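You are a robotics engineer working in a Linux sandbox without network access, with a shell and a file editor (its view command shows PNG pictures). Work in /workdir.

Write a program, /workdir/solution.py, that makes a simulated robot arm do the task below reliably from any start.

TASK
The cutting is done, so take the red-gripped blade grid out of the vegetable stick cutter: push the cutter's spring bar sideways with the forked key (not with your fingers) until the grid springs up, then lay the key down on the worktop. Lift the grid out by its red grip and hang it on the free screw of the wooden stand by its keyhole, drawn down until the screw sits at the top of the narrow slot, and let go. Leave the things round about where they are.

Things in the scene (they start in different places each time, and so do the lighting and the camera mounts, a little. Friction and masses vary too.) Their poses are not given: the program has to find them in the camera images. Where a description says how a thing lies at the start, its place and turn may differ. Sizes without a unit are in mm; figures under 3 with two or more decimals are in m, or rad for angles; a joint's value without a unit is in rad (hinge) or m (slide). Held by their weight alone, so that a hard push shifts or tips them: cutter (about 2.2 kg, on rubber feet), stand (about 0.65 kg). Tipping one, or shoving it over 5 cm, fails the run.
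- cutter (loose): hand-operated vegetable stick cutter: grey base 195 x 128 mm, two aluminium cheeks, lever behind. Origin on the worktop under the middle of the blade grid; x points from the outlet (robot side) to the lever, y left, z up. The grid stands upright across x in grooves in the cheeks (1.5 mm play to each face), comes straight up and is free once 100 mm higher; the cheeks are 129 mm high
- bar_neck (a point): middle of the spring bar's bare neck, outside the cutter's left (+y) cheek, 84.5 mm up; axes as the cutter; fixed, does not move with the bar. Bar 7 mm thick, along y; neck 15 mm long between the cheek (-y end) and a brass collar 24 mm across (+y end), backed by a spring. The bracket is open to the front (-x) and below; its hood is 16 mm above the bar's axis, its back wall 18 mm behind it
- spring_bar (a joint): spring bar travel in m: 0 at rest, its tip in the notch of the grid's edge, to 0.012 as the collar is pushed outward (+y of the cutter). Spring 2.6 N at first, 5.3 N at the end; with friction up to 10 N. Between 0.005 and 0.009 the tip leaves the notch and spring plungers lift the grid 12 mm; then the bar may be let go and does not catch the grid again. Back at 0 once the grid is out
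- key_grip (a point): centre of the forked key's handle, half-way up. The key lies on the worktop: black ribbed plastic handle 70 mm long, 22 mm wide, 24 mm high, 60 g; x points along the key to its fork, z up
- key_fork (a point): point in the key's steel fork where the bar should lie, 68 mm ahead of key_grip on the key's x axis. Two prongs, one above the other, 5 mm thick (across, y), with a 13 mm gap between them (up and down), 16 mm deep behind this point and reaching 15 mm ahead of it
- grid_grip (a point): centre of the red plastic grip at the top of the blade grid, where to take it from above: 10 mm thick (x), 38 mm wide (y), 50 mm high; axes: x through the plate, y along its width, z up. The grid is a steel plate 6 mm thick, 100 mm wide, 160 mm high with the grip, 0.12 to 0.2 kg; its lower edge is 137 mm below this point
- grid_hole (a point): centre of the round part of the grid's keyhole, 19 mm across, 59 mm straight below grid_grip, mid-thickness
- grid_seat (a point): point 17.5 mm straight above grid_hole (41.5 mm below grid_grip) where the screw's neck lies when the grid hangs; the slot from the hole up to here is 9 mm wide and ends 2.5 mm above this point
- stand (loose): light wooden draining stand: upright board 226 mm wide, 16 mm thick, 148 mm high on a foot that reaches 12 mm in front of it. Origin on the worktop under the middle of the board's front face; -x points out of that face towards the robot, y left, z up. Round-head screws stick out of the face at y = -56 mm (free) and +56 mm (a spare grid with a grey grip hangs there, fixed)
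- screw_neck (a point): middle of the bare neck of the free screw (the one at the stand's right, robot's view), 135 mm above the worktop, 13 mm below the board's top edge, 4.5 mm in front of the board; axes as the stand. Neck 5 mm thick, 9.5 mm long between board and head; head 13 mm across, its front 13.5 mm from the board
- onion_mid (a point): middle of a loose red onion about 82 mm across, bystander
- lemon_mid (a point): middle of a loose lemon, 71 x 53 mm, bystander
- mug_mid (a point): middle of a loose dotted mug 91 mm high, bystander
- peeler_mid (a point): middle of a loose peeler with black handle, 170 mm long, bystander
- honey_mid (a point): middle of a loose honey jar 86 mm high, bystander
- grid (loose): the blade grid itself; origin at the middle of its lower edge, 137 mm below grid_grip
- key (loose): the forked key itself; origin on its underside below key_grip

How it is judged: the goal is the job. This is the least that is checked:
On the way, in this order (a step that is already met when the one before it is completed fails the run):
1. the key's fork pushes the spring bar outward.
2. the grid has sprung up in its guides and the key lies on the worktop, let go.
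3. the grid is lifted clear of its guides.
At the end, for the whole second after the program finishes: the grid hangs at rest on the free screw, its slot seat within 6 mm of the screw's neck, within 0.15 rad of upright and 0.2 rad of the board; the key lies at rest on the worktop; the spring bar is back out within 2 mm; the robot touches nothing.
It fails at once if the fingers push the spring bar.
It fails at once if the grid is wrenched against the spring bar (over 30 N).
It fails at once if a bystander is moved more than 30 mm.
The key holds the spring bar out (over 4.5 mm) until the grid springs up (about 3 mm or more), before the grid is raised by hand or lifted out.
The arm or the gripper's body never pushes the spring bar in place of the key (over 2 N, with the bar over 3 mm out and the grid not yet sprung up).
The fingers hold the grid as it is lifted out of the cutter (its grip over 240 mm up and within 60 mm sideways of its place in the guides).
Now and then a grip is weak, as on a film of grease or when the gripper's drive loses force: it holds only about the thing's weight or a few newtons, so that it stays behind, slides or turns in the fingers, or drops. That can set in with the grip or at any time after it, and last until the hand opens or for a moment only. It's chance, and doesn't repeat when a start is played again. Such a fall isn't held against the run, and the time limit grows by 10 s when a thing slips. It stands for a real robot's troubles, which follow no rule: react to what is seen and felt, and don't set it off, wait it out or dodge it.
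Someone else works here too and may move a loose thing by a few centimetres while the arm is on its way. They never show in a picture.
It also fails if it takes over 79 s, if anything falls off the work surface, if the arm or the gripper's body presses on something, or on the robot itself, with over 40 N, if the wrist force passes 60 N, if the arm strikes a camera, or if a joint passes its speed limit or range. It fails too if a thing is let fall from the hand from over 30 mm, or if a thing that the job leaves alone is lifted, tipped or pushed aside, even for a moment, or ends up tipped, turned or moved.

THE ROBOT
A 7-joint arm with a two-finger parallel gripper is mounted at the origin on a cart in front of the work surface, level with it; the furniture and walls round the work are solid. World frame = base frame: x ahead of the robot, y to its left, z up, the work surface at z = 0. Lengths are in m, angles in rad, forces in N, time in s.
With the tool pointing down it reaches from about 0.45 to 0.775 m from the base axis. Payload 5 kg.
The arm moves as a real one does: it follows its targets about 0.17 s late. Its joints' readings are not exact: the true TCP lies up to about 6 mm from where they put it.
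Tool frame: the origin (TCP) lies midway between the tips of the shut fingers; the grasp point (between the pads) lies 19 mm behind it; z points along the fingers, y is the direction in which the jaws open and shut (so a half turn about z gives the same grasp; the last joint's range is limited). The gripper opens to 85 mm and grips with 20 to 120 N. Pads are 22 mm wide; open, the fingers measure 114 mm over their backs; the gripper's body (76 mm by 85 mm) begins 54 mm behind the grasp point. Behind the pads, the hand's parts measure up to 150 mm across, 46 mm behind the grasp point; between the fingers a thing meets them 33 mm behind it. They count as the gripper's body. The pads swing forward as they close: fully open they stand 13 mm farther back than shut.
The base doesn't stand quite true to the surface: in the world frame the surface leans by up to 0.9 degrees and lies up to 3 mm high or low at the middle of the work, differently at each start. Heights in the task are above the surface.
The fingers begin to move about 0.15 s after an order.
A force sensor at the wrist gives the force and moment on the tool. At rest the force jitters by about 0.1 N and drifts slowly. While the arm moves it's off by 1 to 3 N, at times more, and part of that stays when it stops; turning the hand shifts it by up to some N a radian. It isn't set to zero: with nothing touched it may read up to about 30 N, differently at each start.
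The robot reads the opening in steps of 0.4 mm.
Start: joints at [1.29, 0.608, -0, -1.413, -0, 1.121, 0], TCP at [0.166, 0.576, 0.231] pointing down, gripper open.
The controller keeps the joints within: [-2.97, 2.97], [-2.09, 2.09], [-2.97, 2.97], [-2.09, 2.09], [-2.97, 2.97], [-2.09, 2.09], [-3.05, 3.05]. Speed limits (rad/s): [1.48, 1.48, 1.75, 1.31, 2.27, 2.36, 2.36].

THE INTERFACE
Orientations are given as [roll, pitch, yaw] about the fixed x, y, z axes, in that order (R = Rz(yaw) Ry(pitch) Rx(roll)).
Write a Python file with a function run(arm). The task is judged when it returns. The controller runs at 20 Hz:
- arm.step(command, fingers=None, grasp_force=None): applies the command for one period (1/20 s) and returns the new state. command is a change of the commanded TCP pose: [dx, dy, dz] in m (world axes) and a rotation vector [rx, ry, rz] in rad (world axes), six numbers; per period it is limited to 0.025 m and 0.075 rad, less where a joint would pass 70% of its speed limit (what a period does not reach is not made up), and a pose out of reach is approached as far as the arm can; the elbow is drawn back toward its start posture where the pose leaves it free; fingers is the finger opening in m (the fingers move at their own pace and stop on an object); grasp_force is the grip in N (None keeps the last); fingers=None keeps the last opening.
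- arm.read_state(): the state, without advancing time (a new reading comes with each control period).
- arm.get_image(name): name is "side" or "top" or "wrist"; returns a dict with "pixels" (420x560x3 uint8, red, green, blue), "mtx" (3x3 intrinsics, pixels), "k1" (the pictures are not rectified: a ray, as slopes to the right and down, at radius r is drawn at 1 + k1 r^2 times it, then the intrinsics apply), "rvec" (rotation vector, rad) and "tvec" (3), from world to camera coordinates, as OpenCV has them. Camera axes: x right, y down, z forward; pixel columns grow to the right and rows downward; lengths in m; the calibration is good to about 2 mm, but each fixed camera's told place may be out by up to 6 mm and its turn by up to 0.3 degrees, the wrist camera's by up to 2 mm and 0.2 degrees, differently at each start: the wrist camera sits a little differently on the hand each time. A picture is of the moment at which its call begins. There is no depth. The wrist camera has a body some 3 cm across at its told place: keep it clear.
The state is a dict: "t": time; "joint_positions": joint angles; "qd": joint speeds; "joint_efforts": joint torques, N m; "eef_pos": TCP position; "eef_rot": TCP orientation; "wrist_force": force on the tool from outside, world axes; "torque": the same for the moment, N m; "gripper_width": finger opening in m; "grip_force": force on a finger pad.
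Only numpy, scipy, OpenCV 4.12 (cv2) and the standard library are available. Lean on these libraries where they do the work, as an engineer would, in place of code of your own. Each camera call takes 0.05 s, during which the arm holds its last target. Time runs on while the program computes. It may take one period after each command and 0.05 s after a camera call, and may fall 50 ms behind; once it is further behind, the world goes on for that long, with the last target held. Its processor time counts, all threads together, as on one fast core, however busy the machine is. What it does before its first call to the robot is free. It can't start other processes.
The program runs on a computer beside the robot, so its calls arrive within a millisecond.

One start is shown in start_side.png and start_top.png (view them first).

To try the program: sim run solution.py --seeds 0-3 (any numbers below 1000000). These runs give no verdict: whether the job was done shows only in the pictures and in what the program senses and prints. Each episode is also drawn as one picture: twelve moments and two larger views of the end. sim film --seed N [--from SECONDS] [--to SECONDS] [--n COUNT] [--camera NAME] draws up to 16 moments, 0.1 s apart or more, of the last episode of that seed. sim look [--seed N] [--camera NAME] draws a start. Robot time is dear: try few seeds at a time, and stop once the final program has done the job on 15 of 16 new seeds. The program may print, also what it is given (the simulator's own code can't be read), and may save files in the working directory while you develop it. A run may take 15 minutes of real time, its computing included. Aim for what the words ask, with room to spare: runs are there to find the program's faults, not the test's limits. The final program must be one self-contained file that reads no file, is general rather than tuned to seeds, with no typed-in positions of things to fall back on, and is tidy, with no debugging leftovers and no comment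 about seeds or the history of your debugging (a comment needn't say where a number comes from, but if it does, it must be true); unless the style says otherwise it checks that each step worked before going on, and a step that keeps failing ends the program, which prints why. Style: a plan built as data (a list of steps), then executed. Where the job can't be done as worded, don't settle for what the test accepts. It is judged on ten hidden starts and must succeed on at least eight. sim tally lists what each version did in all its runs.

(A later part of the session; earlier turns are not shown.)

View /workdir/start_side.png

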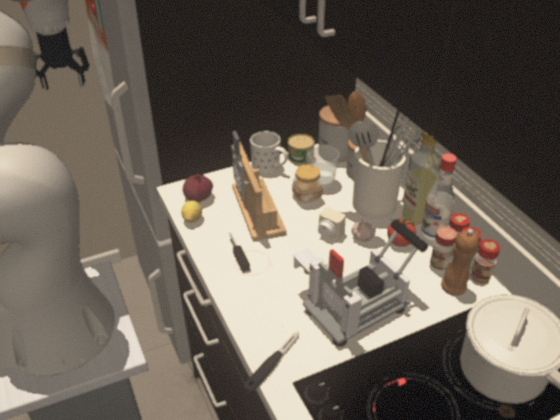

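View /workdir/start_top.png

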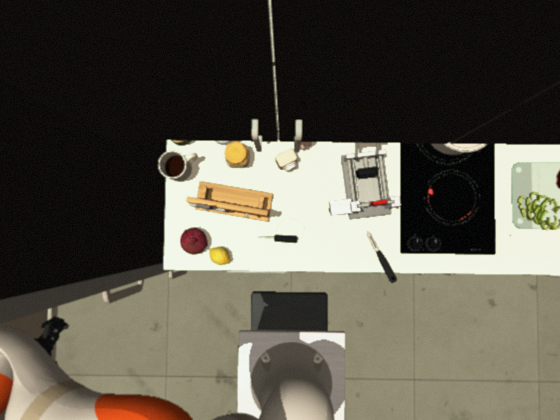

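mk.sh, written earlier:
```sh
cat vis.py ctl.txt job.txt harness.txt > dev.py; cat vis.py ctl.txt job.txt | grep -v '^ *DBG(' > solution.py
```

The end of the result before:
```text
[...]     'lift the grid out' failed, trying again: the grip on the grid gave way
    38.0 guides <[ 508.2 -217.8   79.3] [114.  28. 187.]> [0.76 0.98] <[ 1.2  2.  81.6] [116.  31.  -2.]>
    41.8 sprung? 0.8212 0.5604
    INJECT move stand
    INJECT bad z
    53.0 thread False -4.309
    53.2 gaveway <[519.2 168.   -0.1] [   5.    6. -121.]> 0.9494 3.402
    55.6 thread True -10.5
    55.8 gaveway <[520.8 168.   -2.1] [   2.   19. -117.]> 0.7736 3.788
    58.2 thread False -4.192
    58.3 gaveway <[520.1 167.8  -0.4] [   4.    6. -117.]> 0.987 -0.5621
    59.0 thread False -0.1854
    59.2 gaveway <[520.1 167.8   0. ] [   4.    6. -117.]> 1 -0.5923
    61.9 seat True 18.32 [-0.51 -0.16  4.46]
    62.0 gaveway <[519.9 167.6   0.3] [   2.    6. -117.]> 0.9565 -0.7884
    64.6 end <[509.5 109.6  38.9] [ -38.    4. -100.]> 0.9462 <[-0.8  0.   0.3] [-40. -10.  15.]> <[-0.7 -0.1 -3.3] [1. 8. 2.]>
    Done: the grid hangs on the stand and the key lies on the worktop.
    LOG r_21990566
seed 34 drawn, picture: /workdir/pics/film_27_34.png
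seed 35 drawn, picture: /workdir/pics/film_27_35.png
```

```bash
cd /workdir; python3 - <<'E'
s=open('vis.py').read()
open('vis.py','w').write('''"""Frees the cutter's blade grid with the forked key and hangs it on the stand.

The top camera finds the things roughly. Just before each is handled, a model of its outline is
fitted to wrist pictures from a few places. What the hand holds is measured with the same camera,
so the errors of camera and arm largely cancel. PLAN, at the end, lists the steps; run() executes it.
"""
'''+s)
E
sh mk.sh; wc -l solution.py; python3 -m pyflakes solution.py 2>&1 | head; awk 'length>120{print FILENAME": "FNR}' solution.py; sed -n '1,430p' solution.py
```

```bash
cd /workdir; sleep 1; sed -n '430,870p' solution.py
```

```text
1105 solution.py
solution.py: 772
solution.py: 1053
"""Frees the cutter's blade grid with the forked key and hangs it on the stand.

The top camera finds the things roughly. Just before each is handled, a model of its outline is
fitted to wrist pictures from a few places. What the hand holds is measured with the same camera,
so the errors of camera and arm largely cancel. PLAN, at the end, lists the steps; run() executes it.
"""
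import itertools
from collections import Counter, namedtuple

import cv2
import numpy as np
from scipy.interpolate import PchipInterpolator
from scipy.spatial.transform import Rotation

MM = 1e-3
WORKTOP_X, WORKTOP_Y = (0.34, 0.64), (-0.29, 0.36)      # the free part, between fridge and hob


# ---------------------------------------------------------------- poses

class Pose:
    """A rigid frame: position p and rotation matrix R."""

    def __init__(self, p, R):
        self.p, self.R = np.array(p, float), R

    @staticmethod
    def upright(p, yaw=0.0):
        return Pose(p, Rotation.from_euler("z", yaw).as_matrix())

    @property
    def yaw(self):
        return np.arctan2(self.R[1, 0], self.R[0, 0])

    def __call__(self, points):
        return np.asarray(points) @ self.R.T + self.p

    def __mul__(self, other):
        return Pose(self(other.p), self.R @ other.R)

    def inv(self):
        return Pose(-self.R.T @ self.p, self.R.T)

    def nudged(self, d):
        """Shifted by d[:3] and turned by the rotation vector d[3:], both in its own axes."""
        return self * Pose(d[:3], cv2.Rodrigues(np.array(d[3:], float))[0])


def at(x=0.0, y=0.0, z=0.0, yaw=0.0, pitch=0.0, roll=0.0):
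    """A pose from millimetres."""
    return Pose(np.array([x, y, z]) * MM, Rotation.from_euler("xyz", [roll, pitch, yaw]).as_matrix())


def above(pose, height):
    return Pose(pose.p + [0, 0, height], pose.R)


def level(pose):
    return Pose.upright(pose.p, pose.yaw)


def gap(a, b, lever=0.1):
    """How far two poses are apart: their distance plus their angle on a lever."""
    return np.linalg.norm(a.p - b.p) + lever * np.linalg.norm(cv2.Rodrigues(a.R.T @ b.R)[0])


def wrap(angle):
    return (angle + np.pi) % (2 * np.pi) - np.pi


# ---------------------------------------------------------------- shapes

Part = namedtuple("Part", "colour cloud lo hi")     # convex: the hull of its cloud
BALL = np.array([d / np.linalg.norm(d) for d in itertools.product((-1, 0, 1), repeat=3) if any(d)])


def part(colour, cloud_mm):
    cloud = np.array(cloud_mm, float) * MM
    return Part(colour, cloud, cloud.min(0), cloud.max(0))


def box(colour, x, y, z, radius=1.0):
    """A box with rounded edges, from its extents in mm."""
    corners = itertools.product(*[(min(e) + radius, max(e) - radius) for e in (x, y, z)])
    return part(colour, np.vstack([c + radius * BALL for c in corners]))


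def turned(colour, y, z, profile):
    """A round part along x, from (x, radius) pairs in mm."""
    angles = np.linspace(0, 2 * np.pi, 24, endpoint=False)
    return part(colour, [(x, y + r * np.cos(a), z + r * np.sin(a)) for x, r in profile for a in angles])


def placed(parts, pose):
    return [part(p.colour, pose(p.cloud) / MM) for p in parts]


# Each thing in its own frame. Parts without a colour only hide what lies behind them.
KEY = [box("black", (-34.7, 34.7), (-10.9, 10.9), (0, 24), 5),
       box("metal", (34.7, 83), (-2.5, 2.5), (1, 23), 0.5)]
GRID = [box("red", (-5, 5), (-19, 19), (110, 160), 3.8),
        box("metal", (-3, 3), (-50, 50), (0, 100.5), 0.3)]
CUTTER = [box("metal", (-15, 23.5), (63.5, 122), (100.5, 106)),     # hood
          box("metal", (-32.5, 162.5), (-64, 64), (9, 25), 3),      # base
          box(None, (14, 160), (-54, 54), (20, 75))]                # rails and pusher
for s in (-1, 1):                                                   # cheeks with their grooves
    CUTTER += [box("metal", (-13.8, 13.8), (s * 52, s * 67.5), (20, 129), 2),
               box("metal", (4.5, 13.8), (s * 44, s * 52), (20, 129)),
               box("metal", (-13.8, -4.5), (s * 44, s * 52), (20, 129))]
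STAND = [box("wood", (0, 16), (-113, 113), (5, 148), 3.3),          # board
         box("wood", (-12, 74.7), (-112.5, 112.5), (0, 15), 2),     # foot
         turned("screw", -56, 135, [(-9.5, 6.5), (-11, 6.2), (-12.7, 4.5), (-13.5, 2)]),
         turned("screw", -56, 135, [(0, 2.5), (-9.5, 2.5)]),
         box(None, (-8, 0), (5, 107), (38, 152)),                   # spare grid
         box(None, (-10, 1), (36, 76), (150, 203)),
         box(None, (16, 62), (-100, -80), (10, 60)),                # braces
         box(None, (16, 62), (80, 100), (10, 60))]

GRID_LOCKED, GRID_SPRUNG = at(z=35), at(z=45)       # the grid in the cutter's frame
GRID_ON_BAR = at(z=88)                              # slid back from higher up, onto the bar's tip
LOCKED_CUTTER = placed(GRID, GRID_LOCKED) + CUTTER
SPRUNG_CUTTER = placed(GRID, GRID_SPRUNG) + CUTTER


# ---------------------------------------------------------------- vision

# How far a fit may stray from its prior, in the thing's own axes: along x, y, z, then about them.
ON_WORKTOP = np.array([0.02, 0.02, 0.004, 0.008, 0.008, 0.2])
KEY_GRIPPED = np.array([0.001, 0.003, 0.0002, 0.002, 0.002, 0.02])
KEY_SLIDING = np.array([0.003, 0.001, 0.003, 0.002, 0.05, 0.02])
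GRID_GRIPPED = np.array([0.003, 0.002, 0.0005, 0.008, 0.005, 0.01])
GRID_SLIDING = np.array([0.001, 0.005, 0.005, 0.04, 0.003, 0.005])
GRID_LOOSE = np.array([0.003, 0.005, 0.005, 0.03, 0.02, 0.03])
WELL_SEEN = 0.45                    # share of an outline that must lie on edges
LENS_SPREAD = np.array([0.007, 0.007, 0.005, 0.002])
ARM_SLACK = 0.25 * MM               # error of the arm's readings from one view to the next
PLAIN = ("metal", "screw")          # parts with no telling colour: any edge may be theirs
SEARCH_WEIGHT = {"red": 1.0, "wood": 2.0, "black": 3.0, "metal": 1.0, "screw": 0.2}


def has_colour(rgb, colour):
    r, g, b = rgb[..., 0], rgb[..., 1], rgb[..., 2]
    if colour == "red":
        return (r > 1.7 * g + 5) & (r > 1.7 * b + 5) & (g - b < 0.2 * (r - b))
    return (r > 1.28 * b + 3) & (g - b > 0.22 * (r - b))        # wood


def tint(rgb, colour):
    """How red or how wood-like a colour is, on a log scale that light and shadow change little."""
    return np.log((rgb[..., 0] + 8) / (rgb[..., 1 if colour == "red" else 2] + 8))


class Lens:
    """What is known so far of a camera's error: a small turn, and a share of its focal length."""

    def __init__(self):
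        self.error = np.zeros(4)


class View:
    """One picture with its camera. `usable` is 0 where the picture must not be trusted."""

    def __init__(self, image, lens=None):
        self.rgb = cv2.GaussianBlur(image["pixels"].astype(np.float32), (0, 0), 0.7)
        few = self.rgb[::6, ::6].reshape(-1, 3)
        white = np.median(few[few.min(1) >= np.percentile(few.min(1), 75)], axis=0)
        self.rgb *= white.mean() / white        # the worktop is the white reference
        self.K, self.k1 = np.array(image["mtx"]), float(image["k1"])
        self.camera = Pose(np.ravel(image["tvec"]), cv2.Rodrigues(np.array(image["rvec"]))[0]).inv()
        self.lens = lens or Lens()
        self.usable = np.zeros(self.rgb.shape[:2], np.float32)
        self.usable[4:-4, 4:-4] = 1

    def project(self, points, error=None):
        error = self.lens.error if error is None else error
        q = (points - self.camera.p) @ (self.camera.R @ cv2.Rodrigues(error[:3])[0])
        slope = np.clip(q[..., :2] / np.maximum(q[..., 2:], 1e-3), -1.2, 1.2)
        r2 = slope[..., :1] ** 2 + slope[..., 1:] ** 2
        return slope * (1 + self.k1 * r2) * (np.diag(self.K)[:2] * (1 + error[3])) + self.K[:2, 2]

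    def pixel_size(self, point):
        return np.linalg.norm(point - self.camera.p) / self.K[0, 0]

    def hide(self, points):
        """Masks out a convex body, as far as it lies ahead of the camera."""
        ends = points[np.unique((points @ BALL.T).argmax(0))]
        shares = np.linspace(0, 1, 12)[:, None, None, None]
        filled = (shares * ends[:, None] + (1 - shares) * ends).reshape(-1, 3)
        q = self.camera.inv()(filled)
        filled = filled[np.abs(q[:, :2]).max(1) < 1.2 * q[:, 2]]
        if len(filled):
            cv2.fillConvexPoly(self.usable, cv2.convexHull(self.project(filled).astype(np.int32)), 0)


def sample(picture, uv):
    """Picture values at a rows x columns x 2 array of pixel positions; 0 outside."""
    return cv2.remap(picture, uv.astype(np.float32), None, cv2.INTER_LINEAR)


def outline(parts, pose, view, spacing):
    """The parts' outline in a view: points (thing's frame), outward normals (image), colours."""
    eye = pose.inv()(view.camera.p)
    points, normals, owner = [], [], []
    for i, piece in enumerate(parts):
        if piece.colour is None:
            continue
        world = pose(piece.cloud)
        uv = view.project(world)
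        hull = cv2.convexHull(uv.astype(np.float32), returnPoints=False).ravel()
        a, b = hull, np.roll(hull, -1)
        side = uv[b] - uv[a]
        length = np.linalg.norm(side, axis=1) + 1e-9
        end = np.cumsum(length)
        gap = spacing / 3 if piece.colour == "screw" else spacing
        along = np.arange(gap / 2, end[-1], gap)
        k = np.searchsorted(end, along)
        share = 1 - (end[k] - along) / length[k]
        depth = np.maximum((world - view.camera.p) @ view.camera.R[:, 2], 1e-3)
        share = share * depth[a[k]] / (share * depth[a[k]] + (1 - share) * depth[b[k]])
        points.append(piece.cloud[a[k]] + share[:, None] * (piece.cloud[b[k]] - piece.cloud[a[k]]))
        normals.append(side[k][:, ::-1] * [1, -1] / length[k, None])
        owner.append(np.full(len(k), i))
    points, normals, owner = np.vstack(points), np.vstack(normals), np.concatenate(owner)
    seen = np.ones(len(points), bool)
    for i, piece in enumerate(parts):
        t = (np.stack([piece.lo, piece.hi])[:, None] - eye) / (points - eye + 1e-12)
        enter, leave = t.min(0).max(1), t.max(0).min(1)
        joined = np.all((points > piece.lo - 0.5 * MM) & (points < piece.hi + 0.5 * MM), axis=1)
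        joined &= np.array([p.colour in PLAIN or p.colour == piece.colour for p in parts])[owner]
        seen &= (owner == i) | ~(joined | ((enter < leave) & (enter < 0.995)))
    return points[seen], normals[seen], np.array([str(p.colour) for p in parts])[owner[seen]]


def search(parts, view, places, yaws, step):
    """The upright pose, of all places and yaws, whose outline lies best on the picture's edges."""
    middle = places.mean(0)
    blur = max(1.0, 0.6 * step / view.pixel_size(middle + parts[0].cloud.mean(0)))
    slopes = {}
    for colour in {p.colour for p in parts} - {None}:
        if colour in PLAIN:
            level = 3 * np.log(view.rgb[..., 1] + 30)
        elif colour == "black":
            level = -0.8 * np.log(view.rgb[..., 0] + 25)
        elif colour == "wood":
            level = np.clip(2 * tint(view.rgb, colour), 0, 1.2)
        else:
            level = has_colour(view.rgb, colour).astype(np.float32)
        level = cv2.GaussianBlur(level, (0, 0), blur) * float(2.5 * blur / 8)
        slopes[colour] = cv2.merge([cv2.Sobel(level, -1, 1, 0), cv2.Sobel(level, -1, 0, 1)]) * view.usable[..., None]
    best_score, best = -np.inf, None
    for yaw in yaws:
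        pose = Pose.upright(middle, yaw)
        points, normals, colours = outline(parts, pose, view, min(2.0 * blur, 12))
        uv = view.project((points @ pose.R.T)[None] + places[:, None])
        ahead = np.diff(view.project(pose([(0, 0, 0), (0.01, 0, 0)])), axis=0)[0]
        bearing = np.arctan2(normals[:, 1], normals[:, 0]) - np.arctan2(ahead[1], ahead[0])
        facing = np.round(bearing / (np.pi / 2)).astype(int) % 4
        score = np.zeros(len(places))
        for colour in np.unique(colours):
            own = colours == colour
            fall = -np.einsum("ijk,jk->ij", sample(slopes[colour], uv[:, own]), normals[own])
            fall = np.minimum(np.abs(fall) if colour in PLAIN else fall, 1)
            weight = np.bincount(facing[own])[facing[own]] ** -0.5      # short sides count too
            score += fall @ weight / weight.sum() * SEARCH_WEIGHT[colour]
            if colour == "black":                   # other dark handles are longer: demand every side
                score += 3 * np.min([fall[:, facing[own] == f].mean(1) for f in set(facing[own])], axis=0)
        if score.max() > best_score:
            best_score, best = score.max(), Pose.upright(places[score.argmax()], yaw)
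    return best


def steps(reach, step):
    n = int(round(reach / step))
    return np.arange(-n, n + 1) * step


def search_near(parts, view, guess, reach, turn):
    """Coarse-to-fine search round a guess."""
    size = max(np.abs(p.cloud[:, :2]).max() for p in parts)
    for step in (5 * MM, 1.5 * MM):
        shifts = np.array([(x, y, 0) for x in steps(reach, step) for y in steps(reach, step)])
        guess = search(parts, view, guess.p + shifts, guess.yaw + steps(turn, 1.5 * step / size), step)
        reach, turn = 1.2 * step, 1.8 * step / size
    return guess


def match_edges(parts, pose, view, reach, lens_error=None):
    """Pairs each outline point with the nearest fitting edge within `reach` pixels across it.

    Returns points, normals, the edges' pixel positions, and how many points were looked for.
    """
    points, normals, colours = outline(parts, pose, view, 4.0)
    if len(points) == 0:
        return points, normals, normals, 0
    uv = view.project(pose(points), lens_error)
    offsets = steps(reach + 3, 0.5)
    across = uv[:, None] + offsets[:, None] * normals[:, None]
    rgb = sample(view.rgb, across)
    usable = sample(view.usable, across).min(1) > 0.99
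    first = np.gradient(cv2.GaussianBlur(rgb, (5, 1), 1.0), 0.5, axis=1)
    second = np.gradient(first, 0.5, axis=1) * (colours == "metal")[:, None, None]
    slope = np.sqrt((first ** 2 + second ** 2).sum(2))      # metal on the worktop shows only a thin line
    before, here, after = slope[:, 4:-6], slope[:, 5:-5], slope[:, 6:-4]
    edge = (here >= before) & (here > after) & (here > 4) & usable[:, None]
    for colour in set(colours) - set(PLAIN):
        own = colours == colour
        if colour == "black":
            level = rgb[own, :, 0]
            dark = np.percentile(level.min(1), 80) + 18
            edge[own] &= (level[:, :-10] < dark) & (level[:, 10:] > 1.3 * level[:, :-10] + 8)
        else:
            level = tint(rgb[own], colour)
            usual = max(np.percentile(level[:, :len(offsets) // 2].max(1), 70), 0.6 if colour == "red" else 0.3)
            edge[own] &= (level[:, :-10] > 0.55 * usual) & (level[:, :-10] - level[:, 10:] > 0.25 * usual)
            if colour == "wood":        # wood in front of wood shows no edge
                usable[own] &= edge[own].any(1) | (level.min(1) < 0.55 * usual)
        edge[own] &= here[own] > 0.5 * (here[own] * edge[own]).max(1, keepdims=True)
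    where = offsets[5:-5] + 0.25 * (after - before) / np.maximum(2 * here - before - after, 1e-6)
    nearest = np.where(edge, np.sqrt(here) / (1 + (2 * where / reach) ** 2), 0).argmax(1)
    found = edge.any(1)
    edges = uv + where[np.arange(len(uv)), nearest][:, None] * normals
    return points[found], normals[found], edges[found], int(usable.sum())


def fit(parts, views, pose, spread, prior=None, reaches=(6, 4, 3, 2), learn=False):
    """Least-squares pose from the edges in all views, held to `prior` within `spread`.

    Over several views the lens error and the arm's small slack between views are solved for too;
    `learn` keeps what was found out about the lens. The pose is true to the last view.
    Returns the pose and, for each view, the share of the outline that lies on an edge.
    """
    lens, to_prior = views[0].lens, (prior or pose).inv()
    x = np.zeros(10 + 3 * len(views))           # pose change, lens change, shift of each view
    free = 6 if len(views) == 1 else len(x) - 3

    def misses(x):
        trial = pose.nudged(x[:6])
        return [((view.project(trial(points) + shift, lens.error + x[6:10]) - edges) * normals).sum(1)
                for view, shift, (points, normals, edges, _) in zip(views, x[10:].reshape(-1, 3), matches)]

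    def residuals(x):
        off, shifts = to_prior * pose.nudged(x[:6]), x[10:].reshape(-1, 3)
        return np.concatenate([np.r_[off.p, cv2.Rodrigues(off.R)[0].ravel()] / spread, x[6:10] / LENS_SPREAD,
                               (shifts - shifts.mean(0)).ravel() / ARM_SLACK, *misses(x)])

    for reach in reaches:
        trial = pose.nudged(x[:6])
        matches = [match_edges(parts, Pose(trial.p + shift, trial.R), view, reach, lens.error + x[6:10])
                   for view, shift in zip(views, x[10:].reshape(-1, 3))]
        start = residuals(x)
        jacobian = np.array([residuals(x + d) - start for d in 1e-5 * np.eye(len(x))[:free]]).T / 1e-5
        change = np.zeros(free)
        for scale in np.geomspace(reach, 0.7, 12):      # reweighting that rejects outliers ever more firmly
            weight = 0.4 / (1 + ((start + jacobian @ change) / scale) ** 2)
            weight[:len(x)] = 1
            information = (jacobian.T * weight) @ jacobian
            change = np.linalg.solve(information, -(jacobian.T * weight) @ start)
        x[:free] += change
    shares = [(np.abs(miss) < 1.2).sum() / max(match[3], 20) for miss, match in zip(misses(x), matches)]
    if learn:
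        lens.error = lens.error + x[6:10]
    return pose.nudged(x[:6]), shares


def best_fit(parts, view, starts, spread, **options):
    """The best single-view fit from several starts: the pose and the share of the outline seen."""
    pose, (share,) = max((fit(parts, [view], start, spread, **options) for start in starts), key=lambda f: f[1])
    return pose, share


def locate(parts, view, guess):
    """A thing on the worktop that is at the guess or has been moved a few centimetres from it."""
    return best_fit(parts, view, [guess, search_near(parts, view, guess, 0.055, 0.3)], ON_WORKTOP)


def which_way_key(view, handle):
    """The key, given its handle: the fork may be at either end."""
    return best_fit(KEY, view, [handle, handle * at(yaw=np.pi)], ON_WORKTOP)


def find_on_worktop(parts, view, yaws, others=()):
    """Searches the free worktop, wherever the top of the thing's first part would show its colour."""
    step = 5 * MM
    places = np.array([(x, y, 0) for x in np.arange(*WORKTOP_X, step) for y in np.arange(*WORKTOP_Y, step)])
    if parts[0].colour == "black":
        level = view.rgb[..., 0]
        width = int(0.05 / view.pixel_size(places.mean(0)))
        coloured = level < 0.65 * cv2.morphologyEx(level, cv2.MORPH_CLOSE, np.ones((width, width)))
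    else:
        coloured = has_colour(view.rgb, parts[0].colour)
    coloured = cv2.dilate(coloured * view.usable, np.ones((3, 3)))
    tops = places + [0, 0, parts[0].hi[2] - 4 * MM]
    places = places[sample(coloured, view.project(tops)[:, None])[:, 0] > 0.5]
    for other_parts, other_pose in others:
        places = places[distance(other_parts, other_pose, places + [0, 0, 0.01]) > 0.01]
    if len(places) == 0:
        return None
    return search_near(parts, view, search(parts, view, places, yaws, step), 10 * MM, 0.1)


def rows_risen(before, after, most=15):
    """By how many rows the pattern in a patch has shifted."""
    likeness = cv2.matchTemplate(after, before[most:-most, 3:-3], cv2.TM_CCOEFF_NORMED)
    return cv2.minMaxLoc(likeness)[3][1] - most


def distance(parts, pose, points):
    """Distance of each point from the nearest of the parts' bounding boxes."""
    local = pose.inv()(points)
    return np.min([np.linalg.norm(local - np.clip(local, p.lo, p.hi), axis=-1) for p in parts], axis=0)


# ---------------------------------------------------------------- the arm

class Trouble(Exception):
    """A step did not work; `resume` names the step to go back to, if not the same one."""

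    def __init__(self, reason, resume=None):
        super().__init__(reason)
        self.resume = resume


class Hopeless(Trouble):
    """Trouble that another try cannot mend."""


RATE = 20
LIGHT_GRIP, FIRM_GRIP = 20, 100
SHOULDER, UPPER_ARM, FOREARM, WRIST_TO_TCP = 0.36, 0.42, 0.40, 0.2994
JOINT_SPEEDS = 0.6 * np.array([1.48, 1.48, 1.31, 2.36, 2.36])       # joints 1, 2, 4, 6, 7
```

```text
JOINT_SPEEDS = 0.6 * np.array([1.48, 1.48, 1.31, 2.36, 2.36])       # joints 1, 2, 4, 6, 7
NEAREST_WRIST = 0.419       # from the shoulder, with the elbow just short of its stop
WRIST_X_BY_CABINET = 0.555   # farther ahead, a raised wrist comes near the wall cabinet
WRIST_X_IN_TRANSIT = 0.47
TOOL_TO_HAND = np.diag([1.0, -1.0, -1.0])


def wrist_from_shoulder(hand_pose):
    return hand_pose([0, 0, WRIST_TO_TCP]) - [0, 0, SHOULDER]


def in_reach(pose):
    """The hand pose, moved outward if it is too near the base."""
    wrist = wrist_from_shoulder(pose)
    radius = np.hypot(*wrist[:2])
    lack = np.sqrt(max(NEAREST_WRIST ** 2 - wrist[2] ** 2, 0)) - radius
    return Pose(pose.p + max(lack, 0) / radius * wrist * [1, 1, 0], pose.R)


def rough_joints(path):
    """Joint angles along a path with the elbow straight up: good enough to pace a move."""
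    radius, height = np.hypot(path[:, 0], path[:, 1]), path[:, 2] + WRIST_TO_TCP - SHOULDER
    elbow = np.arccos(np.clip((radius ** 2 + height ** 2 - UPPER_ARM ** 2 - FOREARM ** 2)
                              / (2 * UPPER_ARM * FOREARM), -1, 1))
    shoulder = np.arctan2(radius, height) - np.arctan2(FOREARM * np.sin(elbow), UPPER_ARM + FOREARM * np.cos(elbow))
    base = np.arctan2(path[:, 1], path[:, 0])
    return np.c_[base, shoulder, elbow, shoulder + elbow, base - path[:, 5]]


class Hand:
    """Moves the hand. Its frame: origin at the TCP, z up the tool, x towards the wrist camera."""

    def __init__(self, arm):
        self.arm, self.state = arm, arm.read_state()
        self.target = self.pose
        self.least_grip = None      # while gripping: the pad force below which the grip counts as weak
        self.weakened = False       # the pad force has been below that during this grip
        self.lens = Lens()
        self.mount = self.pose.inv() * View(arm.get_image("wrist")).camera

    @property
    def eye(self):
        """The wrist camera in the hand's frame, as well as it is known by now."""
        return self.mount.nudged(np.r_[0, 0, 0, self.lens.error[:3]])

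    @property
    def pose(self):
        return Pose(self.state["eef_pos"], Rotation.from_euler("xyz", self.state["eef_rot"]).as_matrix() @ TOOL_TO_HAND)

    @property
    def force(self):
        return np.array(self.state["wrist_force"])

    @property
    def opening(self):
        return self.state["gripper_width"]

    def step(self, target, **fingers):
        turn = Rotation.from_matrix(target.R @ self.target.R.T).as_rotvec()
        self.state = self.arm.step(np.r_[target.p - self.target.p, turn], **fingers)
        self.target = target
        self.weakened |= self.least_grip is not None and self.state["grip_force"] < self.least_grip

    def wait(self, seconds):
        """Holds still; returns the mean force meanwhile."""
        forces = []
        for _ in range(round(seconds * RATE)):
            self.step(self.target)
            forces.append(self.force)
        return np.mean(forces, axis=0)

    def settle(self):
        self.wait(0.15)
        for _ in range(RATE):
            before = self.pose
            self.step(self.target)
            if gap(before, self.pose) < 0.1 * MM:
                break

    def order_fingers(self, opening, force=None):
        if opening > 0:
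            self.least_grip, self.weakened = None, False
        self.step(self.target, fingers=opening, grasp_force=force)

    def fingers(self, opening, force=None):
        """Orders an opening and waits until the fingers have stopped."""
        self.order_fingers(opening, force)
        self.wait(0.2)
        for _ in range(15):
            before = self.opening
            self.wait(0.15)
            if abs(self.opening - before) < 0.5 * MM:
                break

    def grip(self, force):
        self.fingers(0, force)
        self.least_grip = 0.5 * force

    def path(self, goals, speed, ramp):
        """One target per period on a smooth curve through the goals."""
        knots = np.array([np.r_[g.p, Rotation.from_matrix(g.R).as_euler("xyz")] for g in (self.target, *goals)])
        legs = np.linalg.norm(np.diff(knots, axis=0) * [1, 1, 1, 0.2, 0.2, 0.2], axis=1) + 1e-6
        curve = PchipInterpolator(np.r_[0, np.cumsum(legs)], knots)(np.linspace(0, legs.sum(), 100))
        change = np.abs(np.diff(curve, axis=0))
        needs = np.c_[np.abs(np.diff(rough_joints(curve), axis=0)) / JOINT_SPEEDS,
                      np.linalg.norm(change[:, :3], axis=1) / speed, change[:, 3:] / [0.4, 0.4, 1.35]]
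        clock = np.r_[0, np.cumsum(needs.max(1) + 1e-9)]
        times = np.linspace(0, clock[-1], int(np.ceil(clock[-1] * RATE)) + 1)
        width = round(ramp * RATE)          # a running mean eases the start, the corners and the stop
        rows = np.array([np.convolve(np.pad(np.interp(times, clock, column), width - 1, "edge"),
                                     np.ones(width) / width, "valid")[1:] for column in curve.T]).T
        return [in_reach(Pose(p, R)) for p, R in zip(rows[:, :3], Rotation.from_euler("xyz", rows[:, 3:]).as_matrix())]

    def feel(self, *goals, speed, limit, along=None, zero=None, ramp=0.15, mind_grip=False):
        """Moves until the force (its part `along` a direction, if given) has changed by `limit`.

        With `mind_grip` it also stops when the grip weakens. Returns True if it stopped early.
        """
        zero = self.force if zero is None else zero
        targets = self.path(goals, speed, ramp)
        for target in targets + [targets[-1]] * 3:
            self.step(target)
            push = self.force - zero
            if (np.linalg.norm(push) if along is None else push @ along) > limit or (mind_grip and self.weakened):
                self.stop()
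                return True
        return False

    def stop(self):
        """Takes the target, which runs ahead of the arm, back to where the arm is."""
        here, ahead = self.pose, self.target
        count = int(gap(here, ahead, lever=0.3) / 0.02) + 1
        turn = Rotation.from_matrix(ahead.R.T @ here.R).as_rotvec()
        for i in range(1, count + 1):
            self.step(ahead.nudged(np.r_[ahead.inv()(here.p), turn] * i / count))
        self.settle()

    def retreat(self, goal, speed=0.04):
        """A short move out of a contact, whose force may change on the way."""
        self.feel(goal, speed=speed, limit=35)

    def move(self, *goals, speed=0.35, ramp=0.3, mind_grip=False):
        """A move through free space."""
        for _ in range(3):
            if self.feel(*goals, speed=speed, limit=14, ramp=ramp, mind_grip=mind_grip):
                self.target = self.pose
                if mind_grip and self.weakened:
                    return
                raise Trouble("the hand met something on its way")
            self.settle()
            if gap(self.pose, self.target) < 0.6 * MM:
                return
            self.target, goals = self.pose, goals[-1:]      # the controller cut some periods short
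        raise Trouble("the arm cannot reach its goal")

    def hop(self, goal, near_enough=0.6 * MM, **pace):
        """A move that does its sideways part at the higher of its two heights."""
        if gap(self.pose, in_reach(goal)) < near_enough:
            return
        rise = goal.p[2] - self.target.p[2]
        self.move(above(self.target, 0.9 * rise) if rise > 0 else above(goal, -0.9 * rise), goal, **pace)

    def picture(self):
        return View(self.arm.get_image("wrist"), self.lens)

    def look(self):
        """A wrist picture with the gripper masked out."""
        view = self.picture()
        half = self.opening / 2 / MM
        tip = 13 * (half / 42.5) ** 2
        blocks = [((-24, 24), (-44, 44), (89, 110))]
        for s in (-1, 1):
            blocks += [((-12, 12), (s * (half + 0.5), s * (half + 18)), (tip, 50)),
                       ((-17, 17), (s * (half + 2), s * (half + 45)), (tip + 44, 100))]
        for block in blocks:
            view.hide(self.pose(np.array(list(itertools.product(*block))) * MM))
        return view


# ---------------------------------------------------------------- the job

# Fork and keyhole are where touch finds them against the fitted outlines, under 1 mm from their drawn places.
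FORK = at(68, 0, 11.2)              # in the key's frame
BAR_NECK = at(0, 75, 84.5)          # in the cutter's frame
BEFORE_BAR = BAR_NECK * at(-39)
HOLE = at(0, -0.6, 78.7)            # in the grid's frame
GRID_GRASP = at(0, 0, 118, yaw=-np.pi / 2)
SCREW_NECK = at(-4.5, -56, 135)     # in the stand's frame
SLOT = 17.5                         # mm from the hole up to the seat
OBSTACLES = [("cutter", SPRUNG_CUTTER), ("stand", STAND)]

# Ways to take the key, plainest first: oddness, mm along the handle, pitch, mm to the side, roll.
KEY_GRASPS = sorted(
    (0.2 * abs(ahead - 8) + 50 * abs(pitch) + (0.4 + 0.03 * abs(ahead)) * abs(aside) + 80 * abs(roll),
     ahead, pitch, side * aside, -side * roll)
    for ahead in (-10, 0, 8, 16) for pitch in steps(0.21, 0.07) for side in (-1, 1)
    for aside, roll in [(0, 0), (7, 0), (13, 0), (13, 0.08), (13, 0.16)] if aside or side > 0)
HANDLE_YAWS = 1 + steps(np.pi / 2, 0.13)    # half a turn: the handle looks the same from both ends
UP = np.array([0.0, 0.0, 1.0])
OPEN = 0.058
# The gripper, open that far, as balls in the hand's frame: x, y, z, radius.
GRIPPER_BALLS = MM * np.array([(0, 0, 125, 42), (0, 0, 160, 42)] + [
    (sx * x, sy * y, z, 8) for sx in (-1, 1) for sy in (-1, 1)
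    for x, y, z in [(5, 36, 14), (10, 54, 52), (10, 58, 77), (10, 62, 102)]])


class Job:
    """The steps of the job and what they know: where the things are and what the hand holds."""

    def __init__(self, arm):
        self.arm, self.hand = arm, Hand(arm)
        self.where = {}             # poses of key, cutter and stand
        self.held = None            # parts of the thing in the hand
        self.held_from_eye = None   # its pose; kept in the camera's frame, so the camera's errors cancel
        self.jaws_from_eye = None   # a point midway between the pads, likewise
        self.key_place = None       # hand pose at which the key was picked up
        self.grid_slid = False      # it may then stand higher in its guides, and askew

    # ------------------------------------------------------------ seeing

    @property
    def in_hand(self):
        return self.hand.eye * self.held_from_eye

    def note_held(self, parts, pose):
        self.held, self.held_from_eye = parts, (self.hand.pose * self.hand.eye).inv() * pose

    def bring(self, point, goal):
        """The hand pose that brings a frame of the held thing to the goal."""
        return goal * (self.in_hand * point).inv()

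    def offset(self, point, goal):
        """Where a frame of the held thing is now, in the goal's axes."""
        return (goal.inv() * self.hand.pose * self.in_hand * point).p

    def look(self):
        view = self.hand.look()
        for piece in self.held or ():
            view.hide((self.hand.pose * self.in_hand)(piece.cloud))
        return view

    def worktop_only(self, view):
        """Masks out the cutter and the stand, which may hide a key that lies near them."""
        for name, parts in OBSTACLES:
            for piece in parts:
                view.hide(self.where[name](piece.cloud))
        return view

    def survey(self, name, parts, stations, **pace):
        """Measures a thing from several stations, starting over if it is moved meanwhile.

        A station is a function from the thing's pose to a hand pose; the hand stays at the last.
        """
        views = []
        for _ in range(3):
            for station in stations:
                pose = self.where[name]
                self.hand.hop(station(pose), 0.6 * MM if station is stations[-1] else 15 * MM, **pace)
                self.check_grip()
                view = self.worktop_only(self.look()) if parts is KEY else self.look()
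                seen, share = locate(parts, view, pose)
                if share < WELL_SEEN:
                    if not views:
                        raise Trouble(f"the {name} is not to be seen where it was")
                    views = []
                    break
                if np.linalg.norm((seen.p - pose.p)[:2]) + 0.1 * abs(wrap(seen.yaw - pose.yaw)) > 8 * MM:
                    views = []
                views.append(view)
                if len(views) > 1:
                    prior = Pose.upright(seen.p * [1, 1, 0], seen.yaw)
                    seen, _ = fit(parts, views, seen, ON_WORKTOP, prior, learn=True)
                self.where[name] = seen
            if len(views) >= len(stations):
                return
        raise Trouble(f"the pictures of the {name} do not agree")

    def refresh(self, name, parts, view):
        """Takes note if a picture shows that a thing has been moved."""
        if match_edges(parts, self.where[name], view, 2)[3] > 80:
            seen, share = locate(parts, view, self.where[name])
            if share > 0.6:
                self.where[name] = seen

    def check_grip(self):
        if self.held is KEY and (self.hand.weakened or self.hand.opening < 0.012):
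            raise Trouble("the grip on the key gave way", resume="pick up the key")
        if self.held is GRID and self.hand.opening < 0.004:
            raise Hopeless("the grid slipped out of the fingers, and a fallen grid cannot be taken by its grip")

    def slip(self):
        """How far the held thing has moved in the fingers; infinite if it is not recognised there."""
        view, expected = self.hand.picture(), self.hand.pose * self.in_hand
        if self.held is KEY and expected.p[2] < 0.03:
            self.worktop_only(view)
        spread = KEY_SLIDING if self.held is KEY else GRID_SLIDING
        pose, (share,) = fit(self.held, [view], expected, spread)
        corners = np.vstack([(p.lo, p.hi) for p in self.held])
        return np.linalg.norm(pose(corners) - expected(corners), axis=1).max() if share > WELL_SEEN else np.inf

    def slipped(self):
        """A small shift is believed only if the grip was also felt to weaken."""
        return self.slip() > (2 * MM if self.hand.weakened else 6 * MM)

    def find_things(self):
        view = View(self.arm.get_image("top"))
        found = []
        for name, parts, yaws in [("cutter", LOCKED_CUTTER, steps(0.6, 0.06)), ("stand", STAND, steps(0.6, 0.06)),
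                                  ("key", KEY[:1], HANDLE_YAWS)]:
            self.where[name] = find_on_worktop(parts, view, yaws, found)
            if self.where[name] is None:
                raise Trouble(f"no {name} in the top picture")
            found.append((parts, self.where[name]))

    def swing_in(self):
        """From the start posture round the corner of the fridge."""
        self.hand.order_fingers(OPEN)
        self.hand.move(at(120, 420, 300, 1.4), at(220, 260, 330, 1.3), at(400, 80, 290, 1.2),
                       self.over_key(self.where["key"]), speed=0.45)

    # ------------------------------------------------------------ the key

    def clearance(self, hand_pose):
        """Room between the gripper or its camera and the cutter or the stand, on the way down to a pose."""
        balls = np.vstack([GRIPPER_BALLS, np.r_[self.hand.mount.p, 0.022]])
        centres = hand_pose(balls[:, :3]) + np.arange(0, 0.1, 0.02)[:, None, None] * UP
        return min((distance(parts, self.where[name], centres) - balls[:, 3]).min()
                   for name, parts in OBSTACLES)

    def key_grasp(self, key):
        """The plainest grasp of the handle that leaves room and reaches both key and bar.

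        Returns the hand's pose and the key's once gripped: where it is cramped, the hand keeps
        to one side and the closing jaws draw the key over.
        """
        best_cost, best = np.inf, None
        for oddness, ahead, pitch, aside, roll in KEY_GRASPS:
            if oddness >= best_cost:
                break
            gripped = key * at(0, aside, 11 * abs(roll), roll=roll)
            grasp = at(ahead, 0, 5 + 11 * abs(pitch), pitch=pitch)
            here, there = gripped * grasp, self.where["cutter"] * BEFORE_BAR * FORK.inv() * grasp
            too_near = sum(max(NEAREST_WRIST + 0.003 - np.linalg.norm(wrist_from_shoulder(p)), 0) for p in (here, there))
            cost = oddness + (6 * too_near + 3 * max(0.012 - self.clearance(here), 0)) / MM
            if cost < best_cost:
                best_cost, best = cost, (here, gripped)
        return best

    def over_key(self, key):
        return level(key) * at(-15, 50, 215)

    def find_key_again(self):
        """Looks over the worktop from above for a key that has fallen or been moved far."""
        hand = self.hand
        for y in (self.where["key"].p[1], self.where["cutter"].p[1] + 0.05):
            hand.hop(Pose.upright([np.mean(WORKTOP_X) - 0.02, y, 0.25]))
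            view = self.worktop_only(hand.look())
            handle = find_on_worktop(KEY[:1], view, HANDLE_YAWS)
            if handle is not None:
                key, share = which_way_key(view, handle)
                if share > 0.6:
                    self.where["key"] = key
                    return
        raise Trouble("the key is not to be seen on the worktop")

    def pick_key(self):
        hand = self.hand
        if self.held:
            self.put_key_down()
        hand.order_fingers(OPEN)
        hand.hop(self.over_key(self.where["key"]))
        view = hand.look()
        self.refresh("stand", STAND, view)
        self.worktop_only(view)
        key, share = which_way_key(view, search_near(KEY[:1], view, self.where["key"], 0.06, 0.6))
        if share > 0.6:
            self.where["key"] = key
        else:
            self.find_key_again()
        self.survey("key", KEY, [self.over_key, lambda k: above(self.key_grasp(k)[0], 0.04)])
        self.key_place, gripped = self.key_grasp(self.where["key"])
        if hand.feel(above(self.key_place, 0.03), self.key_place, speed=0.07, limit=8, ramp=0.3):
            hand.retreat(above(hand.pose, 0.04))
            raise Trouble("the fingers met something beside the key")
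        hand.grip(LIGHT_GRIP)      # a firm grip would press the key into the worktop
        view = self.worktop_only(hand.picture())
        pose, (share,) = fit(KEY, [view], gripped, KEY_GRIPPED, reaches=(10, 6, 3, 2))
        self.note_held(KEY, pose)
        if hand.weakened or share < WELL_SEEN or not 0.017 < hand.opening < 0.027:
            raise Trouble("the fingers have no sound grip on the key's handle")
        self.jaws_from_eye = self.held_from_eye([0, 0, 0.02])
        hand.retreat(above(hand.target, 0.003))
        hand.grip(FIRM_GRIP)
        hand.retreat(above(hand.target, 0.012))
        hand.settle()
        if hand.weakened or self.slipped():
            raise Trouble("the key did not come up with the hand")

    def side_patch(self):
        """Redness in the side picture round the red grip, resampled to one row per mm of height."""
        view = View(self.arm.get_image("side"))
        grip, right = self.where["cutter"](LOCKED_CUTTER[0].cloud.mean(0)), view.camera.R[:, 0]
        points = grip + steps(0.07, MM)[:, None, None] * UP + steps(0.026, MM)[:, None] * right
        return sample(np.clip(tint(view.rgb, "red"), 0.15, 0.7), view.project(points))

    def push_bar(self):
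        hand = self.hand
        self.survey("cutter", LOCKED_CUTTER, [lambda c: self.bring(FORK, level(c) * at(-25, 20, 225)),
                                              lambda c: self.bring(FORK, level(c) * at(-22, 100, 155)),
                                              lambda c: self.bring(FORK, c * BEFORE_BAR)], mind_grip=True)
        if self.slipped():
            raise Trouble("the key has moved in the fingers", resume="pick up the key")
        neck = self.where["cutter"] * BAR_NECK

        def fork_at(x, y=0.0):
            return self.bring(FORK, neck * at(x, y))

        before, sprung, felt_spring = self.side_patch(), False, False
        blocked = hand.feel(fork_at(-33), fork_at(1), speed=0.035, limit=5)
        if not blocked:
            hand.settle()
            unloaded = hand.force
            for travel in (15.5, 17, 18.5):     # 5 mm to the collar, then the bar's travel
                at_stop = hand.feel(fork_at(1, travel), speed=0.014, limit=13, zero=unloaded)
                hand.wait(0.25)
                sprung = rows_risen(before, self.side_patch()) >= 3
                if sprung or at_stop:
                    break
            felt_spring = (unloaded - hand.force) @ neck.R[:, 1] > 3 and not hand.weakened
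            hand.retreat(fork_at(1))
        hand.retreat(fork_at(-40), speed=0.08)
        if not (sprung or felt_spring):         # if only felt, the wrist camera confirms it before the grid is gripped
            raise Trouble("the fork did not go over the bar" if blocked else "the grid did not spring up",
                          resume="pick up the key")

    def put_key_down(self):
        """Takes the key back to where it lay, lowers the last of the way by feel and lets go."""
        hand, place = self.hand, self.key_place
        if hand.opening > 0.003 and np.linalg.norm((hand.pose.p - place.p)[:2]) > 0.01:
            hand.hop(above(place, max(hand.pose.p[2] - place.p[2], 0.22 if self.slipped() else 0.17)))
            self.refresh("stand", STAND, self.look())
```

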